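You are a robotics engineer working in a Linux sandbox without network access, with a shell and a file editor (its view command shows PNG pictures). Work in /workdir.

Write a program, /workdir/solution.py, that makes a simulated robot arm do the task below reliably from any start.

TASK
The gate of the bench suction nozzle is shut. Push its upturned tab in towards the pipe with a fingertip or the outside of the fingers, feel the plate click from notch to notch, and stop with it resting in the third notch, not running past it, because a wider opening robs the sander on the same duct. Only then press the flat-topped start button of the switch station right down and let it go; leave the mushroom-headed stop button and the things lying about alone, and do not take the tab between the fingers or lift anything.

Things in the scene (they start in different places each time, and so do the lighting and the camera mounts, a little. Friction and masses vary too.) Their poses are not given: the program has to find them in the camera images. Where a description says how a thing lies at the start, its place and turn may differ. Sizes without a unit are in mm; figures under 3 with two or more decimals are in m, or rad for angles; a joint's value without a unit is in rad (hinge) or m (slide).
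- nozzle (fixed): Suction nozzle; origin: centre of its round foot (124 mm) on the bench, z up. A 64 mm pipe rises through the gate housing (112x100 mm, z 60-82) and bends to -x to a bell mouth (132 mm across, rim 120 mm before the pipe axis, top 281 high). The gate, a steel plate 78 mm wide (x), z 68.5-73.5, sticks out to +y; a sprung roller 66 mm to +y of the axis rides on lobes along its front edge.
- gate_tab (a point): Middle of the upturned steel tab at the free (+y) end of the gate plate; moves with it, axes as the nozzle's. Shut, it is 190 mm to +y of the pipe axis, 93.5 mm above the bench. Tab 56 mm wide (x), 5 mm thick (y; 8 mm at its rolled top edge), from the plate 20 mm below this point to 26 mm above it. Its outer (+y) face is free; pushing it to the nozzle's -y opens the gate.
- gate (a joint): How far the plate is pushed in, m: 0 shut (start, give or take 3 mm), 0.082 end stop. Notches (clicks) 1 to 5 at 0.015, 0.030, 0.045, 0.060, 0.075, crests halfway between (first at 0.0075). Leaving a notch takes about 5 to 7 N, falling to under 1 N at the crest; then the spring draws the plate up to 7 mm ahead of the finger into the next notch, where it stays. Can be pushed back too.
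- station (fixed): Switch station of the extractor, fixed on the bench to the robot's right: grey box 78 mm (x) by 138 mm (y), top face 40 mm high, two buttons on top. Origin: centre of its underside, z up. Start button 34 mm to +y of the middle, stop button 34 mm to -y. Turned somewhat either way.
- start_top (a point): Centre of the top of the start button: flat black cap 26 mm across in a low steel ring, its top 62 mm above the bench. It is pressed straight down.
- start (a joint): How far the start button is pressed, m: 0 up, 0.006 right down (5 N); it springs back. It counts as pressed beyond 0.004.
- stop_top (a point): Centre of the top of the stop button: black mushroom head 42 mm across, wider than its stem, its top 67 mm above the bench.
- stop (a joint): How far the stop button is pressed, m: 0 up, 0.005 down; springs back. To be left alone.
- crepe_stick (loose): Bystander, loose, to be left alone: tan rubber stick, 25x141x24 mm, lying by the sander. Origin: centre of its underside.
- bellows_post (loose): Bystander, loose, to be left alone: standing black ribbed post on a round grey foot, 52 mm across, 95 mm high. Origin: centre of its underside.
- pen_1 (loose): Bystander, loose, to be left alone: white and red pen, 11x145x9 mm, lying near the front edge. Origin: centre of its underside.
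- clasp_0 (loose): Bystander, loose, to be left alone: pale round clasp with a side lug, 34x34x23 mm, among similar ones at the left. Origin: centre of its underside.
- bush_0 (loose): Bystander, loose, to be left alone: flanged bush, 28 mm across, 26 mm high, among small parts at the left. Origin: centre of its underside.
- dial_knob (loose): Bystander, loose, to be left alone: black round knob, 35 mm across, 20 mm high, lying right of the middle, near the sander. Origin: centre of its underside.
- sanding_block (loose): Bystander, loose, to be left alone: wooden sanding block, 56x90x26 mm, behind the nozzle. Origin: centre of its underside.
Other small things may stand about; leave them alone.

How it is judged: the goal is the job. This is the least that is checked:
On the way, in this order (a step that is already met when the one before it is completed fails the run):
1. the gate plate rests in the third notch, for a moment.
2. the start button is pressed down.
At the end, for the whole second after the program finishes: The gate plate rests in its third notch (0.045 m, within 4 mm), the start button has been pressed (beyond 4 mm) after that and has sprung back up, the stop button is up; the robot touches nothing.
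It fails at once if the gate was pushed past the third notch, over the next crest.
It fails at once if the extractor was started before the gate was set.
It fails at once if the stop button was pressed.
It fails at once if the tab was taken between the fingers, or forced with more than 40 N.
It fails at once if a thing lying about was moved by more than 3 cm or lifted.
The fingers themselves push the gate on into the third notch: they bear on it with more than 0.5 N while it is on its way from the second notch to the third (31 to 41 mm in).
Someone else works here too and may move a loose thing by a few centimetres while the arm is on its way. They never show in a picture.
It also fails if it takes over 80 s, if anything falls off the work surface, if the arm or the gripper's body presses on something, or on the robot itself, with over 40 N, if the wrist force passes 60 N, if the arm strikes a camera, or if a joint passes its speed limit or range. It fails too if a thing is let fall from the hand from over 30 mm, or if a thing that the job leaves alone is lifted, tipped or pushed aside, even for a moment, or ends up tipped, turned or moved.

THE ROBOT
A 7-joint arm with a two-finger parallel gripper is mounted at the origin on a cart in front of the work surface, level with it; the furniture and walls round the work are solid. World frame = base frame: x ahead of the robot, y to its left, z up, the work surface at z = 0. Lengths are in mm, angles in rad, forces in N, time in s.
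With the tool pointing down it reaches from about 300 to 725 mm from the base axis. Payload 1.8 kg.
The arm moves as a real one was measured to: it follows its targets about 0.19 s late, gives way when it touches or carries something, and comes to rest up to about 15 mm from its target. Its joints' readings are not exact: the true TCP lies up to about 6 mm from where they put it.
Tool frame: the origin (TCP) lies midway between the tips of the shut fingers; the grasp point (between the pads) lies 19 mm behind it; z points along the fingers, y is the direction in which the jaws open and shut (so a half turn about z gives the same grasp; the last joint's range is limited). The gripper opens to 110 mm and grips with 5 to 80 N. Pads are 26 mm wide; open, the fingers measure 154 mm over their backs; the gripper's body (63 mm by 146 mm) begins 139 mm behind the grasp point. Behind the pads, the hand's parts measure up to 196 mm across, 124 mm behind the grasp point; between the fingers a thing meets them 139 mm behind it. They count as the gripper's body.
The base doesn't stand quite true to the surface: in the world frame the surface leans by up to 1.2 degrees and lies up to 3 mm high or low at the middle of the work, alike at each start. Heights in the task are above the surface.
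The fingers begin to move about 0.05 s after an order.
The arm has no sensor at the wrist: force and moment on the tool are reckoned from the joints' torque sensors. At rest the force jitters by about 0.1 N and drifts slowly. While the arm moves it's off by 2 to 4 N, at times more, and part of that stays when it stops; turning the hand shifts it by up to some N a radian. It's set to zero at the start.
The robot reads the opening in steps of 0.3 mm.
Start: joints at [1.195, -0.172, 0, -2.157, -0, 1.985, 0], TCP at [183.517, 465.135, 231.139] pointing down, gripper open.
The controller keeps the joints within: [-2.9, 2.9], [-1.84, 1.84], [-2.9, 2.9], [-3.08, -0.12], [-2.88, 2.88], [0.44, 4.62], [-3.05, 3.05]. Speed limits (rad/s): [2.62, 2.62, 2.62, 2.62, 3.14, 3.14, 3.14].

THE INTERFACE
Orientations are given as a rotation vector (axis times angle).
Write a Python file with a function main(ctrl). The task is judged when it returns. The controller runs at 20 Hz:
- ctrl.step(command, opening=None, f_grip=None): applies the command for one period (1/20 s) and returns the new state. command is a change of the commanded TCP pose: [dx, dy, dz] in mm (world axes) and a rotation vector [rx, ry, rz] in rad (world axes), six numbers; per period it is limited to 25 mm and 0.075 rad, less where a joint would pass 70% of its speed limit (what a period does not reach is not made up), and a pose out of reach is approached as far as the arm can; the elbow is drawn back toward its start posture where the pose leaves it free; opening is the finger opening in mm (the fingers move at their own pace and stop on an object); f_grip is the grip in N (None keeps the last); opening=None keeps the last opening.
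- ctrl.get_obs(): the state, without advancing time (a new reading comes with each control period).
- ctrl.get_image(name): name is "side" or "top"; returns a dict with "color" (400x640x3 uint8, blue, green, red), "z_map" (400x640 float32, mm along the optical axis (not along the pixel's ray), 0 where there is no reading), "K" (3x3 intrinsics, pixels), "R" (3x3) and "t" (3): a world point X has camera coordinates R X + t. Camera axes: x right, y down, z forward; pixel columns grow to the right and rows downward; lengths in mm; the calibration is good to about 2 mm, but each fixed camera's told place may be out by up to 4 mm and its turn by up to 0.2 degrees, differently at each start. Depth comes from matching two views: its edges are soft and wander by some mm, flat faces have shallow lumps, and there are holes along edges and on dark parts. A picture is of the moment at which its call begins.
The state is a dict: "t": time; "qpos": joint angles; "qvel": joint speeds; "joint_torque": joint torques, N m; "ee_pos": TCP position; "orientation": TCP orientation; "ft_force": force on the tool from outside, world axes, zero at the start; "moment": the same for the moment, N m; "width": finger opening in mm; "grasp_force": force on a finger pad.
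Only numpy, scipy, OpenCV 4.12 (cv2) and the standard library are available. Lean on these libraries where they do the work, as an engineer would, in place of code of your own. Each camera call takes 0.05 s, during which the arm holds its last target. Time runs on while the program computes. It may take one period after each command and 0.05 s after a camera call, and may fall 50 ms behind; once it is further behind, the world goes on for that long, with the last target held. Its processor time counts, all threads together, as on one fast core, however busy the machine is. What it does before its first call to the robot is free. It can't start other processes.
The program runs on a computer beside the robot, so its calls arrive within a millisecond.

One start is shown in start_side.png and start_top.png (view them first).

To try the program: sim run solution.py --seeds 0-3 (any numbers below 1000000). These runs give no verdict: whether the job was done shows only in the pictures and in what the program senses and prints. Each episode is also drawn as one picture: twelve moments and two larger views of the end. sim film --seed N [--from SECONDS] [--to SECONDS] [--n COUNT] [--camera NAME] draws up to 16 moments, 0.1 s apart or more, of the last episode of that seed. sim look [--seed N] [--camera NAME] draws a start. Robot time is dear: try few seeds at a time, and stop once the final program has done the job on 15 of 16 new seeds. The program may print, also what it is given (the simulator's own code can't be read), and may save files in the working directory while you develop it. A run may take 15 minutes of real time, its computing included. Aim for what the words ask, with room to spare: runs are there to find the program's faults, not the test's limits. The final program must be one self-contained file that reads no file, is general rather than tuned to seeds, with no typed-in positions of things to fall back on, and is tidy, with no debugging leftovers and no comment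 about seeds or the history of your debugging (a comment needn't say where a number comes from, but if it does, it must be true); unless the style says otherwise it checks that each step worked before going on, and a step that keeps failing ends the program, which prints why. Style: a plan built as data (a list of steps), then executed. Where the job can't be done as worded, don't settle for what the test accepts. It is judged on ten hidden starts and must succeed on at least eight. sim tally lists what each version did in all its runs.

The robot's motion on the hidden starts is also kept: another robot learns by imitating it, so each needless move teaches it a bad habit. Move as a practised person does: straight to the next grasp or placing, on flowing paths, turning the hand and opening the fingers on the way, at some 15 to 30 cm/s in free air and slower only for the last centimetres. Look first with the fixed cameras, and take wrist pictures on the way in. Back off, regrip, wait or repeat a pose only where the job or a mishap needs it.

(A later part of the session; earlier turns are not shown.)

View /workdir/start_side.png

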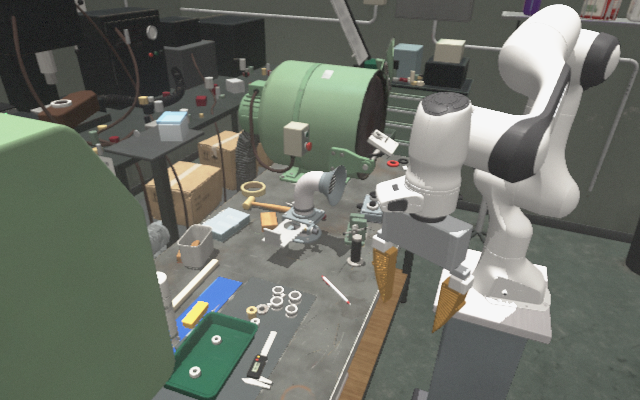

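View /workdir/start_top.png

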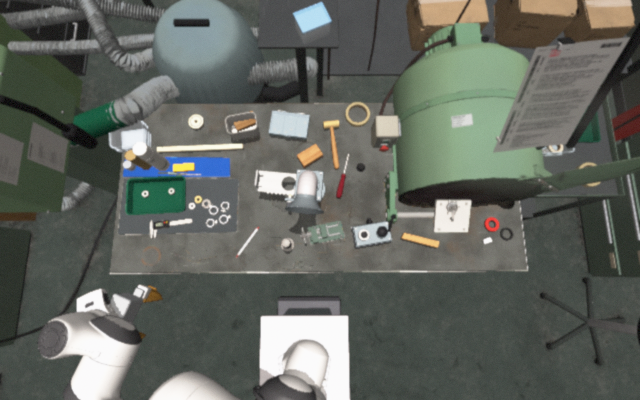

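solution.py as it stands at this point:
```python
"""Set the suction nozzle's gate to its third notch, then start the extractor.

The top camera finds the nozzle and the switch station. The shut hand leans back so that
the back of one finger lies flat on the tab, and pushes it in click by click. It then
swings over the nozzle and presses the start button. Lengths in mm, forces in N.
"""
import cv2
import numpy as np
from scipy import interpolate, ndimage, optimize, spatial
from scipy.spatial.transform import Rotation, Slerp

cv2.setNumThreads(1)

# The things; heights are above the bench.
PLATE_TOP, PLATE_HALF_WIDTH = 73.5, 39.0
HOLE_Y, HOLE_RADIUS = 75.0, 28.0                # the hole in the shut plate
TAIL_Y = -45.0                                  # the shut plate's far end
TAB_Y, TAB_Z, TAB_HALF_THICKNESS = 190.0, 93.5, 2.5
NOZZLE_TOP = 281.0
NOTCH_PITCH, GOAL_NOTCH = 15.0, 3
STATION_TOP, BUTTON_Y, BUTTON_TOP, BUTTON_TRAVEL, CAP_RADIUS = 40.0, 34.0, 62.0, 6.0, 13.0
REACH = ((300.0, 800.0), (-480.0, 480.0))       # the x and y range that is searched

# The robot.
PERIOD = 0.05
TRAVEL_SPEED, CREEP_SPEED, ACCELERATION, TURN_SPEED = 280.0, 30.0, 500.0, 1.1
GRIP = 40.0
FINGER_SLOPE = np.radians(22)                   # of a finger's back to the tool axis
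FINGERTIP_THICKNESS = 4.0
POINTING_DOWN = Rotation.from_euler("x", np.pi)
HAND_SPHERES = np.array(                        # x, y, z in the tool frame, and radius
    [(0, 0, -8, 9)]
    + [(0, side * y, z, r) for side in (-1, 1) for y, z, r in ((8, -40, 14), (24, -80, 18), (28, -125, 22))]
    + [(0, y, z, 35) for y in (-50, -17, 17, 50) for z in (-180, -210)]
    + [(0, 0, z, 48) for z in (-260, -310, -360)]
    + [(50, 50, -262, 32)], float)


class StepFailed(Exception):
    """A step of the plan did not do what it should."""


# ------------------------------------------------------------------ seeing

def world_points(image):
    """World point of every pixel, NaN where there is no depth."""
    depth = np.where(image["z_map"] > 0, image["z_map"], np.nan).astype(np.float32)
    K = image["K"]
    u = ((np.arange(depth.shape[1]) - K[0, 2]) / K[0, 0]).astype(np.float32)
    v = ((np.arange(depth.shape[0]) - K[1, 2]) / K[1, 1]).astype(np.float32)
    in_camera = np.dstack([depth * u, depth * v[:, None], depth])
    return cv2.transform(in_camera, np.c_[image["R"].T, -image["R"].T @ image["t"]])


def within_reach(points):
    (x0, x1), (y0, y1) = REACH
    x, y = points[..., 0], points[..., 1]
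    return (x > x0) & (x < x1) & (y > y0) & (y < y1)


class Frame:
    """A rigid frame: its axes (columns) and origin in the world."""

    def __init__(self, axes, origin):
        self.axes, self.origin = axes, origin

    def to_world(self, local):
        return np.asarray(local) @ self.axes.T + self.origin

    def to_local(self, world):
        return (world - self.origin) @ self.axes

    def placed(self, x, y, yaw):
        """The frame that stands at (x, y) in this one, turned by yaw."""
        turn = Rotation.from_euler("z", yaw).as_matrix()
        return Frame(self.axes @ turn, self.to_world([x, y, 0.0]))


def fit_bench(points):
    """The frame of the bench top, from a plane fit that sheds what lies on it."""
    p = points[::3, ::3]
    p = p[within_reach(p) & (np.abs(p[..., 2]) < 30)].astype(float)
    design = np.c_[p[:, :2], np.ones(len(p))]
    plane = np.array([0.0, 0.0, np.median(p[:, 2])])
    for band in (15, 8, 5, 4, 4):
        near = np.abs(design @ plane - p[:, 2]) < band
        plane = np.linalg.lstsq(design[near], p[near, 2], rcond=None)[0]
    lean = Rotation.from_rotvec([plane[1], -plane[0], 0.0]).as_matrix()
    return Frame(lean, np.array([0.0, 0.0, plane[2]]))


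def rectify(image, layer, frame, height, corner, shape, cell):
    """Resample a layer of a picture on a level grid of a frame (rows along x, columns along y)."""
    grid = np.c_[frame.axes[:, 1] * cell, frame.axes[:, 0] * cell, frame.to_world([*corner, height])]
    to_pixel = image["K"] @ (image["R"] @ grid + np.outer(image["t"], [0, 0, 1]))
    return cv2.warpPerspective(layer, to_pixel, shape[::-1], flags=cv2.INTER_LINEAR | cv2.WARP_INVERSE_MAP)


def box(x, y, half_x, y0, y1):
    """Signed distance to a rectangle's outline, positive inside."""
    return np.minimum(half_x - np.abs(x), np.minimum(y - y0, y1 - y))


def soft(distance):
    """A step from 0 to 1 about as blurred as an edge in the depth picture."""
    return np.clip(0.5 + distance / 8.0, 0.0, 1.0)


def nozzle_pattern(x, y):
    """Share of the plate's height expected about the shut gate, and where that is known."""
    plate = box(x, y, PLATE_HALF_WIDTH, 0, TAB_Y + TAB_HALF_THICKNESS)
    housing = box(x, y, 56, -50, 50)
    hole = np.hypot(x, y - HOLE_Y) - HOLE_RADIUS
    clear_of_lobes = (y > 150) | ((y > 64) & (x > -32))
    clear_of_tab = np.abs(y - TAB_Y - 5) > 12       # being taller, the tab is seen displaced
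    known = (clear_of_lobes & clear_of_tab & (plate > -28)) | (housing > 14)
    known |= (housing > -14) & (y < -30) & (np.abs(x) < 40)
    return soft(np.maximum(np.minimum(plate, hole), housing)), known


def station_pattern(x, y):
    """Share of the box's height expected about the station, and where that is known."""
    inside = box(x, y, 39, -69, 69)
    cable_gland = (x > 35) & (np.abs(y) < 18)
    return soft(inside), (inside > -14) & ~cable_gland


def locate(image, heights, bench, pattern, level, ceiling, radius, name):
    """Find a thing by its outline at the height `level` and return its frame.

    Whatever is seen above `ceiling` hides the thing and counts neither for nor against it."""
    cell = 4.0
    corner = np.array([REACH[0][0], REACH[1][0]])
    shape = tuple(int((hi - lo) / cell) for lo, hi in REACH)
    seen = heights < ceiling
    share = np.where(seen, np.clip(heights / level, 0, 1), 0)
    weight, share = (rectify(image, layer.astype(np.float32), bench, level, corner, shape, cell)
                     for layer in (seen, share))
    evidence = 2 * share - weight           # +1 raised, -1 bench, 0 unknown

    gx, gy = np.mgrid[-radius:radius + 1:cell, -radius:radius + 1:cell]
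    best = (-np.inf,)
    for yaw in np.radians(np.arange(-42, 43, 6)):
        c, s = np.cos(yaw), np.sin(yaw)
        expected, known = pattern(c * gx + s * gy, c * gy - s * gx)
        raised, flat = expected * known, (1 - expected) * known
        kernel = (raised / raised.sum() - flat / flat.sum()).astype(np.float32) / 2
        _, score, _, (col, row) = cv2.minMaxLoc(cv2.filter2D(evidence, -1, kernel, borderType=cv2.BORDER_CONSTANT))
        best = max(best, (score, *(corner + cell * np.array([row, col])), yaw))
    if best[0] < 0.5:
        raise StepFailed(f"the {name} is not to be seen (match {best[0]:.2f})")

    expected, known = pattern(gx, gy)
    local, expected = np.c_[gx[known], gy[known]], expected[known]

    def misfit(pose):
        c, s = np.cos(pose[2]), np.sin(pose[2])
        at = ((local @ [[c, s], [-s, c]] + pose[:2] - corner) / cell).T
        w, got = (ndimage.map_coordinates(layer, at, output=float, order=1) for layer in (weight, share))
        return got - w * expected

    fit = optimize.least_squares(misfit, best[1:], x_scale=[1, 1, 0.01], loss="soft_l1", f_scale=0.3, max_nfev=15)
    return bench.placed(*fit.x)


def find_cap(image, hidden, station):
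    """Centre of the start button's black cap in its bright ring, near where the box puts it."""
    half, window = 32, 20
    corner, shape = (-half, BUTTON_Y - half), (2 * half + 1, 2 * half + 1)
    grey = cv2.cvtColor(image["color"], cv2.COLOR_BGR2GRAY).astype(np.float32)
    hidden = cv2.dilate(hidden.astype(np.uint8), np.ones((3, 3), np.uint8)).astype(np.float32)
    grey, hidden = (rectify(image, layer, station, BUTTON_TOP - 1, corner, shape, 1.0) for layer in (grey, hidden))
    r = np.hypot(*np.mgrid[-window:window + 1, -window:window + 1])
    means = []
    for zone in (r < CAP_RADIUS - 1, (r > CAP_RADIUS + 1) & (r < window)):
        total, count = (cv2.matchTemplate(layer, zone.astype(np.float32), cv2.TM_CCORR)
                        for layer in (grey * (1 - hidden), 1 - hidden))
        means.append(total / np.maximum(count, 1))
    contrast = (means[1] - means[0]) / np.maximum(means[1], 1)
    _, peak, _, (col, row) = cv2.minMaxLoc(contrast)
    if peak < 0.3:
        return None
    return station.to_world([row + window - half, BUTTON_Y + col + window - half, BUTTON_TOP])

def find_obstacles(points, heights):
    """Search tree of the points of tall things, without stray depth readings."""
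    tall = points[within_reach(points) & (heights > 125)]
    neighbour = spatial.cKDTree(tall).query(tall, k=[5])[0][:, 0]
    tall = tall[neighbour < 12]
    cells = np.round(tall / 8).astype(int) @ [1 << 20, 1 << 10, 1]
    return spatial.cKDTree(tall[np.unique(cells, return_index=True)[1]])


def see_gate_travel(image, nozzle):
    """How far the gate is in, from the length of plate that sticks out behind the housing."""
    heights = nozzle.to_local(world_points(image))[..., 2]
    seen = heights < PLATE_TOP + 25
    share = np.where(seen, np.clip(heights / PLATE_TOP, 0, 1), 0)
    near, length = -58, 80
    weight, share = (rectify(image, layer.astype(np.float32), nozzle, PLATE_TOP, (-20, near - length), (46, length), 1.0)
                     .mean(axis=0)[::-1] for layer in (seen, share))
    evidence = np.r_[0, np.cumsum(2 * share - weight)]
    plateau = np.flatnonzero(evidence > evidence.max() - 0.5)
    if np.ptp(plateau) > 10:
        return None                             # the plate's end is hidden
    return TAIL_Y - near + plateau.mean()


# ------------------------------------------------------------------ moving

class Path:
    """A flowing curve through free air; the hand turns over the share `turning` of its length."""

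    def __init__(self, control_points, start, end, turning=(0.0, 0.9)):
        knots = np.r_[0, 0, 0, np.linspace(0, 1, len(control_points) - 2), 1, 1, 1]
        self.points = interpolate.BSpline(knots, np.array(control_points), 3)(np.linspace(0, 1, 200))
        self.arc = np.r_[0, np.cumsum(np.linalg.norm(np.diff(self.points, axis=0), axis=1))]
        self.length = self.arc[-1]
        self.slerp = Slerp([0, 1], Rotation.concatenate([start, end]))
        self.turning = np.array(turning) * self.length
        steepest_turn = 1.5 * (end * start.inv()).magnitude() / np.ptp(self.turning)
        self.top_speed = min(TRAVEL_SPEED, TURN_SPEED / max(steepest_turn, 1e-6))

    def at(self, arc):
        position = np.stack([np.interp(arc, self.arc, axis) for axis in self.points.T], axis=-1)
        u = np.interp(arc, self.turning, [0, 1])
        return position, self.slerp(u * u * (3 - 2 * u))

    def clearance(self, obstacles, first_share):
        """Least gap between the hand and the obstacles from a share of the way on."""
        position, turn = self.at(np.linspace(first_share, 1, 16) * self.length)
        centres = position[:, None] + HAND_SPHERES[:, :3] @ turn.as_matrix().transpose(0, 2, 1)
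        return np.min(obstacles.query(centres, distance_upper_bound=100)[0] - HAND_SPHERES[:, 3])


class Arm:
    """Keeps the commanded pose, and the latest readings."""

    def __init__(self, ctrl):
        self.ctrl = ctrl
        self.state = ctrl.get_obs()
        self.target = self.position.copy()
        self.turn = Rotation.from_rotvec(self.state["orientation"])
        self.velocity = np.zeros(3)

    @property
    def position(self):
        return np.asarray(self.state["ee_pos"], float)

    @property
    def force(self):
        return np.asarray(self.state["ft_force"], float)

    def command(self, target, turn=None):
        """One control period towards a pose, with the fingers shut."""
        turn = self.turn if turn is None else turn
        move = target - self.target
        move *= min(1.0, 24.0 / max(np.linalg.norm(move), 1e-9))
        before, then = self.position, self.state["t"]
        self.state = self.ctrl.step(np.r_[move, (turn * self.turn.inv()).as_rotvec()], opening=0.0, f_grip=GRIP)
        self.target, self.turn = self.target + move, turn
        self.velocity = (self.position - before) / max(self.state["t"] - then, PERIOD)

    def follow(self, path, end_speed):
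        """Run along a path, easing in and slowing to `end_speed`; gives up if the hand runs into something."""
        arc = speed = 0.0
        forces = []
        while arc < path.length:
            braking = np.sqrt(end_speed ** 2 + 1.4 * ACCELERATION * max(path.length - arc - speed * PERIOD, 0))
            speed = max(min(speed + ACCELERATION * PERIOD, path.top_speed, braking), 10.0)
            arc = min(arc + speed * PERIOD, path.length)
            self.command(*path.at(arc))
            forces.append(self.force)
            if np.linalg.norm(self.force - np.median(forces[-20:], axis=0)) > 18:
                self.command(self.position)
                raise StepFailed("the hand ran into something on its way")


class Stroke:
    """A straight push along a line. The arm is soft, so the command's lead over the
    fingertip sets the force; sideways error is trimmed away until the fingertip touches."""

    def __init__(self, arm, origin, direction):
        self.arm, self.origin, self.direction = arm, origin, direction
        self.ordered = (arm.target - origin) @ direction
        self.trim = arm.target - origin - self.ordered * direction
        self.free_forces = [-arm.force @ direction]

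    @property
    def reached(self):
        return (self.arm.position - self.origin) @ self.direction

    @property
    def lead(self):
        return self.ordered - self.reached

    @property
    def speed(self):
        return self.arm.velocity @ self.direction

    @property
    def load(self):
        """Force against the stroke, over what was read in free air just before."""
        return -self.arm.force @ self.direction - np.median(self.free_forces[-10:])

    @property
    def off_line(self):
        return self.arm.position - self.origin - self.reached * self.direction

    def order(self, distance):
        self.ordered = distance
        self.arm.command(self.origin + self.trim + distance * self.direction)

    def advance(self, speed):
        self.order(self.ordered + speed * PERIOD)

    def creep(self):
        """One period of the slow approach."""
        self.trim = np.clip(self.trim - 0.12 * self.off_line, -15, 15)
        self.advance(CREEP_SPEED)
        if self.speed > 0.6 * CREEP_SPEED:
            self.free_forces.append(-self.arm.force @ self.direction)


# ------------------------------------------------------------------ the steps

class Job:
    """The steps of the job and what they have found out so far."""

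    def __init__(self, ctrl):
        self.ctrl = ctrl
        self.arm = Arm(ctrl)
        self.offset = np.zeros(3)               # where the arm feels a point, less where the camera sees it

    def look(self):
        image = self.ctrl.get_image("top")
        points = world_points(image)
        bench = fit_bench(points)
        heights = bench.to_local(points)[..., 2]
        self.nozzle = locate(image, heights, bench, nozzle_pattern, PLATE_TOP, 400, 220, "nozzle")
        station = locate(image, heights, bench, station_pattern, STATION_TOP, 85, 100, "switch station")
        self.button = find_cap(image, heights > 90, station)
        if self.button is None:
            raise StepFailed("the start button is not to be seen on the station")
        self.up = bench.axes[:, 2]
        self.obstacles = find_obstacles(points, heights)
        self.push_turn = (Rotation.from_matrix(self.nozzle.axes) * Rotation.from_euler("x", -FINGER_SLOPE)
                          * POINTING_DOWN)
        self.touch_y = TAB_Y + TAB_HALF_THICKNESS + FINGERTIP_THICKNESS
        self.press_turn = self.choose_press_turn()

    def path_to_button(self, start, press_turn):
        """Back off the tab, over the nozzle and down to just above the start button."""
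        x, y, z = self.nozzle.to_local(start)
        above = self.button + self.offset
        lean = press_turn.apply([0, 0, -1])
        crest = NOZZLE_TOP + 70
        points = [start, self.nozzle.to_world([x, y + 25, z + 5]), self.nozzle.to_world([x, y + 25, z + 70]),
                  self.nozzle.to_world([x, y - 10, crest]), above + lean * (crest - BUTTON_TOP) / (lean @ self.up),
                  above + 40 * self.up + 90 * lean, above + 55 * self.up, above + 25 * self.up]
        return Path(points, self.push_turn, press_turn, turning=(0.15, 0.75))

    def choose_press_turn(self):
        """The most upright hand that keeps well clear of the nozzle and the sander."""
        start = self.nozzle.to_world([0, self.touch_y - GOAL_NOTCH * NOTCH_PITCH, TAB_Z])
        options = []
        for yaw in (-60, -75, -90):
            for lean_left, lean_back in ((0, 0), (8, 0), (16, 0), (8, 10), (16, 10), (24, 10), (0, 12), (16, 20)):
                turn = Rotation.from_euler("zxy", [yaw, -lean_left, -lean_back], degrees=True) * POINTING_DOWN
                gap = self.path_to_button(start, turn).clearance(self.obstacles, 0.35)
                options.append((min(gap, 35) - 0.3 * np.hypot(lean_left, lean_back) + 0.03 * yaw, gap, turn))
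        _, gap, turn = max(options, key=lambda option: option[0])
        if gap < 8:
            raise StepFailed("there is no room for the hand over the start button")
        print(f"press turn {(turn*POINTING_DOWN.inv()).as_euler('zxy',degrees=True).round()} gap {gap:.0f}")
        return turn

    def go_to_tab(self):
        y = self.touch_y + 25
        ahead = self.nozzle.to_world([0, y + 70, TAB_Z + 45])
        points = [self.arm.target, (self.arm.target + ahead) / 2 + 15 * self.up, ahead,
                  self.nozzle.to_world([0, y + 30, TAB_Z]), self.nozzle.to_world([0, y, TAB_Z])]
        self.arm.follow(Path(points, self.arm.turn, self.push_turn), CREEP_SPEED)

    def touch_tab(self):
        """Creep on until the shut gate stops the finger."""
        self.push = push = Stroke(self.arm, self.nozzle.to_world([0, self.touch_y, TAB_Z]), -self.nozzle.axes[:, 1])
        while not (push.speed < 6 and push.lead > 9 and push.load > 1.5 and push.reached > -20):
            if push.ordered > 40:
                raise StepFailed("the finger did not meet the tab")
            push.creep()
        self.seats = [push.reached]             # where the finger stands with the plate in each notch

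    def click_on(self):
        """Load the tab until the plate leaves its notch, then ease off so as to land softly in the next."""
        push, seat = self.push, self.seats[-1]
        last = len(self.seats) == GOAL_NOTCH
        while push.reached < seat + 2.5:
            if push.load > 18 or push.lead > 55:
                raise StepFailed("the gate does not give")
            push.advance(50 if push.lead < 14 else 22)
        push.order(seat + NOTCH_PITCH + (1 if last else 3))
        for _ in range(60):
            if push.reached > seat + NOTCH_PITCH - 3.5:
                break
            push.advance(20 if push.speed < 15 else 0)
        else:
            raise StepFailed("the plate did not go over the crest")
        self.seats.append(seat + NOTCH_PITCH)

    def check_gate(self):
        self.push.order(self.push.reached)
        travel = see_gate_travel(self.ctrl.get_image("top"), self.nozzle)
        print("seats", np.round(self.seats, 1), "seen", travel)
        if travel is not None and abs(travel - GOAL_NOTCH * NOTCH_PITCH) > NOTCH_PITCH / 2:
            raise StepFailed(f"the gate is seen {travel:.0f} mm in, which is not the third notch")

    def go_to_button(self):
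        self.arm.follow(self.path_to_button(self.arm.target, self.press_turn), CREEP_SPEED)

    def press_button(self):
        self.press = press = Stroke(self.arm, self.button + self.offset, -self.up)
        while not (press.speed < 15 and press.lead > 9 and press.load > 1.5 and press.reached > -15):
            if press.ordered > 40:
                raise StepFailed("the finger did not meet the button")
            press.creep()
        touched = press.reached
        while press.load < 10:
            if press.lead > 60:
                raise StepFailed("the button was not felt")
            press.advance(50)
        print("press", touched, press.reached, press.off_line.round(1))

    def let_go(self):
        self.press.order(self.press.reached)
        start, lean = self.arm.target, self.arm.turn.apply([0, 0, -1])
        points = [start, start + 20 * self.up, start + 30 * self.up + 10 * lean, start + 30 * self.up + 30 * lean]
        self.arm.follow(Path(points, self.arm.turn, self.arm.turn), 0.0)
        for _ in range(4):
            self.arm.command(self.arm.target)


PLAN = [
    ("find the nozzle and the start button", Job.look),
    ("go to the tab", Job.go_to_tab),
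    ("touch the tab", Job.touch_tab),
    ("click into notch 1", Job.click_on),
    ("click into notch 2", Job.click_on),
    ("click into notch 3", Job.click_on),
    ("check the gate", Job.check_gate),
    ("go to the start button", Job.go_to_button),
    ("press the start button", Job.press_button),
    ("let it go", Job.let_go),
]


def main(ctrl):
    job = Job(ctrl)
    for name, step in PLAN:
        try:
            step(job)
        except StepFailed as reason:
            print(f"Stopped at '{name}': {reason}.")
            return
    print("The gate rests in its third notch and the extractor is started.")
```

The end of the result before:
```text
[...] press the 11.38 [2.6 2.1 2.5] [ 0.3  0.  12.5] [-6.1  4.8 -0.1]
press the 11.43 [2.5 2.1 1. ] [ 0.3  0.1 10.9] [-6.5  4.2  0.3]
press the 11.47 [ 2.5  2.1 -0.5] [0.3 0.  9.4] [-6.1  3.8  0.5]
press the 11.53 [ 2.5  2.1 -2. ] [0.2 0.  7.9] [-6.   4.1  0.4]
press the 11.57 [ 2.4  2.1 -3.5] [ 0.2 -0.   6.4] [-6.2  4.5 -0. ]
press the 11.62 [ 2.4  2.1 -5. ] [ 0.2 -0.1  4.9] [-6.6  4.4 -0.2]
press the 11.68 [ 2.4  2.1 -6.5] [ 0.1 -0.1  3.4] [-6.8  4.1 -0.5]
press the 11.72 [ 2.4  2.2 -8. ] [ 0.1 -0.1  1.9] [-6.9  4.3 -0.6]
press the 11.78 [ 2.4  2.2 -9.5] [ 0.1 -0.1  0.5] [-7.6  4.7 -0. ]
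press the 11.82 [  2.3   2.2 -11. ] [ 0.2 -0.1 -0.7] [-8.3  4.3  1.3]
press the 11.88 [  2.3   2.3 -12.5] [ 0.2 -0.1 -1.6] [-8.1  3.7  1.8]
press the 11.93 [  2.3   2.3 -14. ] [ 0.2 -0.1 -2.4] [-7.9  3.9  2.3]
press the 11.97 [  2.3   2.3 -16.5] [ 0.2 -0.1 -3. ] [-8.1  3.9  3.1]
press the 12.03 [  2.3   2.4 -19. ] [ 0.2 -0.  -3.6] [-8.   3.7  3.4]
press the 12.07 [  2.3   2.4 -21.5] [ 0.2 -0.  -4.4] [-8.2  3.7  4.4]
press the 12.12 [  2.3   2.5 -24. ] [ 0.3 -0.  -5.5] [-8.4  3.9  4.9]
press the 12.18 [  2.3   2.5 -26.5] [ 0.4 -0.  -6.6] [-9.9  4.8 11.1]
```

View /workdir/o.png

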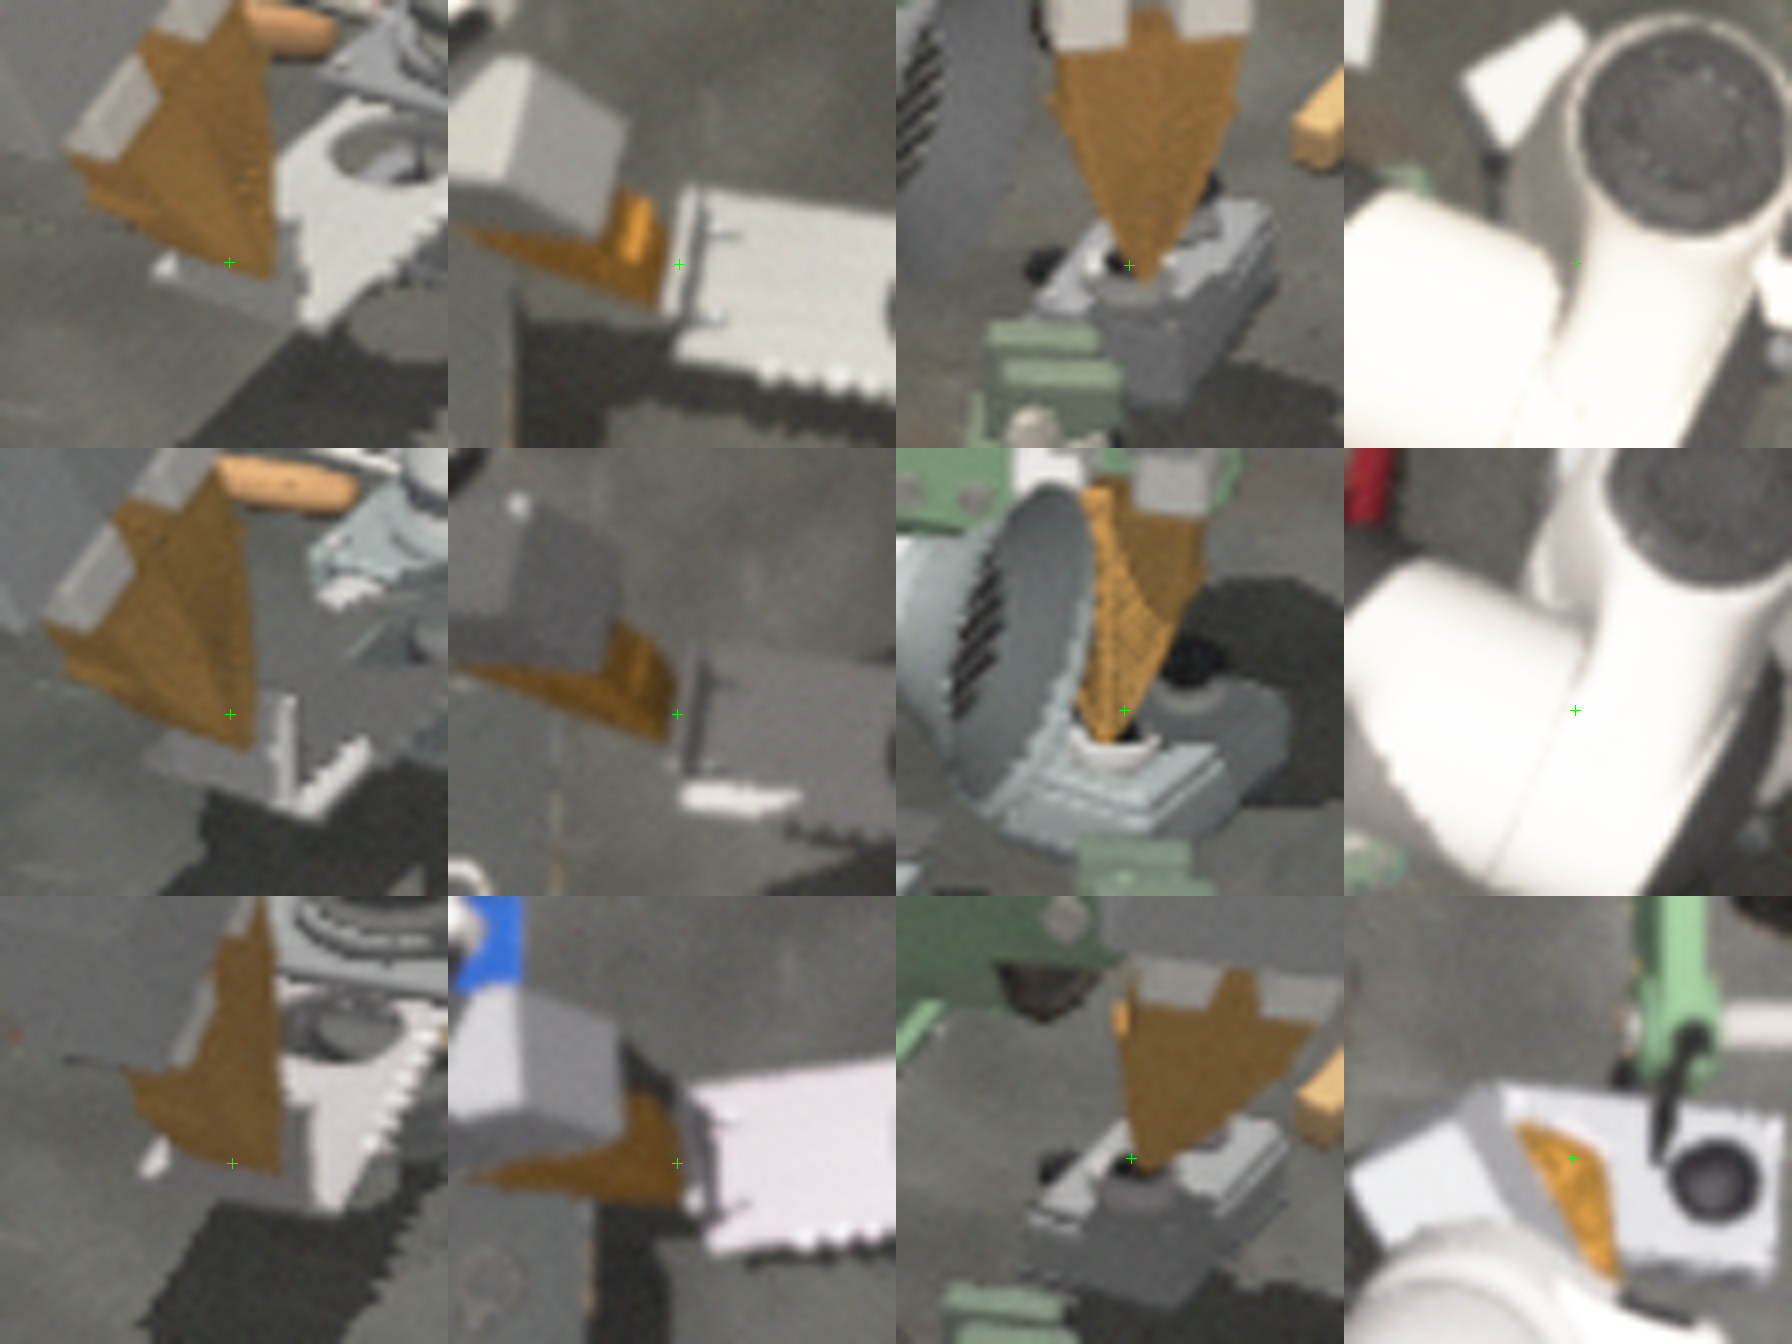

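```bash
cd /workdir; python3 - <<'E'
s=open('solution.py').read()
a=s.index('def see_gate_travel');b=s.index('# ------------------------------------------------------------------ moving')
s=s[:b].rstrip('\n')+'''


def project(image, point):
    """Pixel (column, row) and depth of a world point."""
    p = image["K"] @ (image["R"] @ point + image["t"])
    return p[:2] / p[2], p[2]


def patch(layer, centre, half, zoom):
    """The square of +-half pixels about a place in a picture, enlarged."""
    to_pixel = np.c_[np.eye(2) / zoom, centre - half]
    size = 2 * half * zoom + 1
    return cv2.warpAffine(layer, to_pixel, (size, size), flags=cv2.INTER_LINEAR | cv2.WARP_INVERSE_MAP)


def sight_fingertip(image, button, tip, turn):
    """How far the fingers really stand to one side of where the arm puts them, as a world vector.

    Cap and fingers are seen in one picture, so the camera's own error drops out.
    None if either is not seen well."""
    zoom, half, search = 4, 14, 5
    pixel, cap_depth = project(image, button - [0, 0, 3])
    grey = np.log(patch(image["color"], pixel, half, zoom).mean(axis=2) + 30)
    blob = ndimage.gaussian_filter(grey, 3.2 * zoom) - ndimage.gaussian_filter(grey, 1.8 * zoom)
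    middle = slice((half - search) * zoom, (half + search) * zoom + 1)
    _, darkness, _, place = cv2.minMaxLoc(blob[middle, middle])
    shift = np.array(place) / zoom - search
    column, row = np.round(pixel + shift).astype(int)
    around = image["z_map"][row - 4:row + 5, column - 6:column + 7]
    if darkness < 0.12 or np.abs(shift).max() >= search or np.mean(np.abs(around - cap_depth) < 70) < 0.85:
        return None

    sideways = []
    for back in range(12, 56, 4):
        pixel, depth = project(image, tip + turn.apply([0, 0, -back]))
        column, row = pixel + shift
        columns = np.arange(round(column) - 16, round(column) + 17)
        depths = image["z_map"][round(row), columns]
        finger = np.flatnonzero(np.abs(depths - depth) < 45)
        if len(finger) < 3 or finger[0] < 3 or finger[-1] > len(columns) - 4:
            continue
        flanks = depths[finger[0] - 3:finger[-1] + 4]
        if not np.any((flanks > 0) & (flanks < depth - 60)):        # nothing stands in front
            sideways.append((columns[finger[[0, -1]]].mean() - column) * depth / image["K"][0, 0])
    if len(sideways) < 4 or np.std(sideways) > 4 or abs(np.mean(sideways)) > 16:
        return None
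    right = np.cross(button + image["R"].T @ image["t"], [0, 0, 1])
    return np.mean(sideways) * right / np.linalg.norm(right)


'''+s[b:]
open('solution.py','w').write(s)
E
cat > t2.py <<'E'
import pickle,glob,sys,numpy as np,cv2,time
src=open('solution.py').read().replace("    if darkness <","    print(' dark',round(darkness,2),shift,np.mean(np.abs(around - cap_depth) < 70).round(2));DBG[:]=[pixel+shift]\n    if darkness <").replace("    if len(sideways) < 4","    print(' ',np.round(sideways,1))\n    if len(sideways) < 4")
DBG=[];exec(src);r=[]
for f in sorted(glob.glob('data/r_*.pkl')):
    if sys.argv[2:] and not any(k in f for k in sys.argv[2:]):continue
    d=pickle.load(open(f,'rb'))
    for tag,n,im,o in d['ims']:
        if n=='side' and sys.argv[1] in tag:
            t=time.time();print(f,o['ee_pos']-d['button']);print('  ->',sight_fingertip(im,d['button'],o['ee_pos'],Rotation.from_rotvec(o['orientation'])),time.time()-t)
            a=patch(im['color'],DBG[0],24,8);cv2.drawMarker(a,(192,192),(0,255,0),0,10)
            z=patch(im['z_map'],DBG[0],24,8);z=cv2.applyColorMap(np.clip((z-project(im,d['button'])[1]+150)/400*255,0,255).astype(np.uint8),cv2.COLORMAP_TURBO)
            r.append(np.vstack([a,z]))
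cv2.imwrite('o.png',np.hstack(r))
E
python3 t2.py end
```

View /workdir/o.png

```text
data/r_305.376.pkl [ 9.54524314  1.63939445 46.69586734]
 dark 0.28 [-1.75  3.25] 0.75
  -> None 0.00869894027709961
data/r_320.757.pkl [ 8.52561062 -0.07185624 50.29971393]
 dark 0.32 [-0.25  0.  ] 0.94
  [8.4 6.5 8.  7.7 7.5 9.  8.8 8.5 8.3 9.8 9.6]
  -> [-8.16800315 -1.86851912  0.        ] 0.010326862335205078
data/r_320.841.pkl [ 5.62888572  2.0361805  39.22355499]
 dark 0.3 [0.25 0.  ] 0.91
  [14.4 13.1 11.7 10.3 12.5 11.1  9.8 10.2 10.6  9.2  9.6]
  -> [-10.83169633  -2.54203845   0.        ] 0.004548311233520508
```

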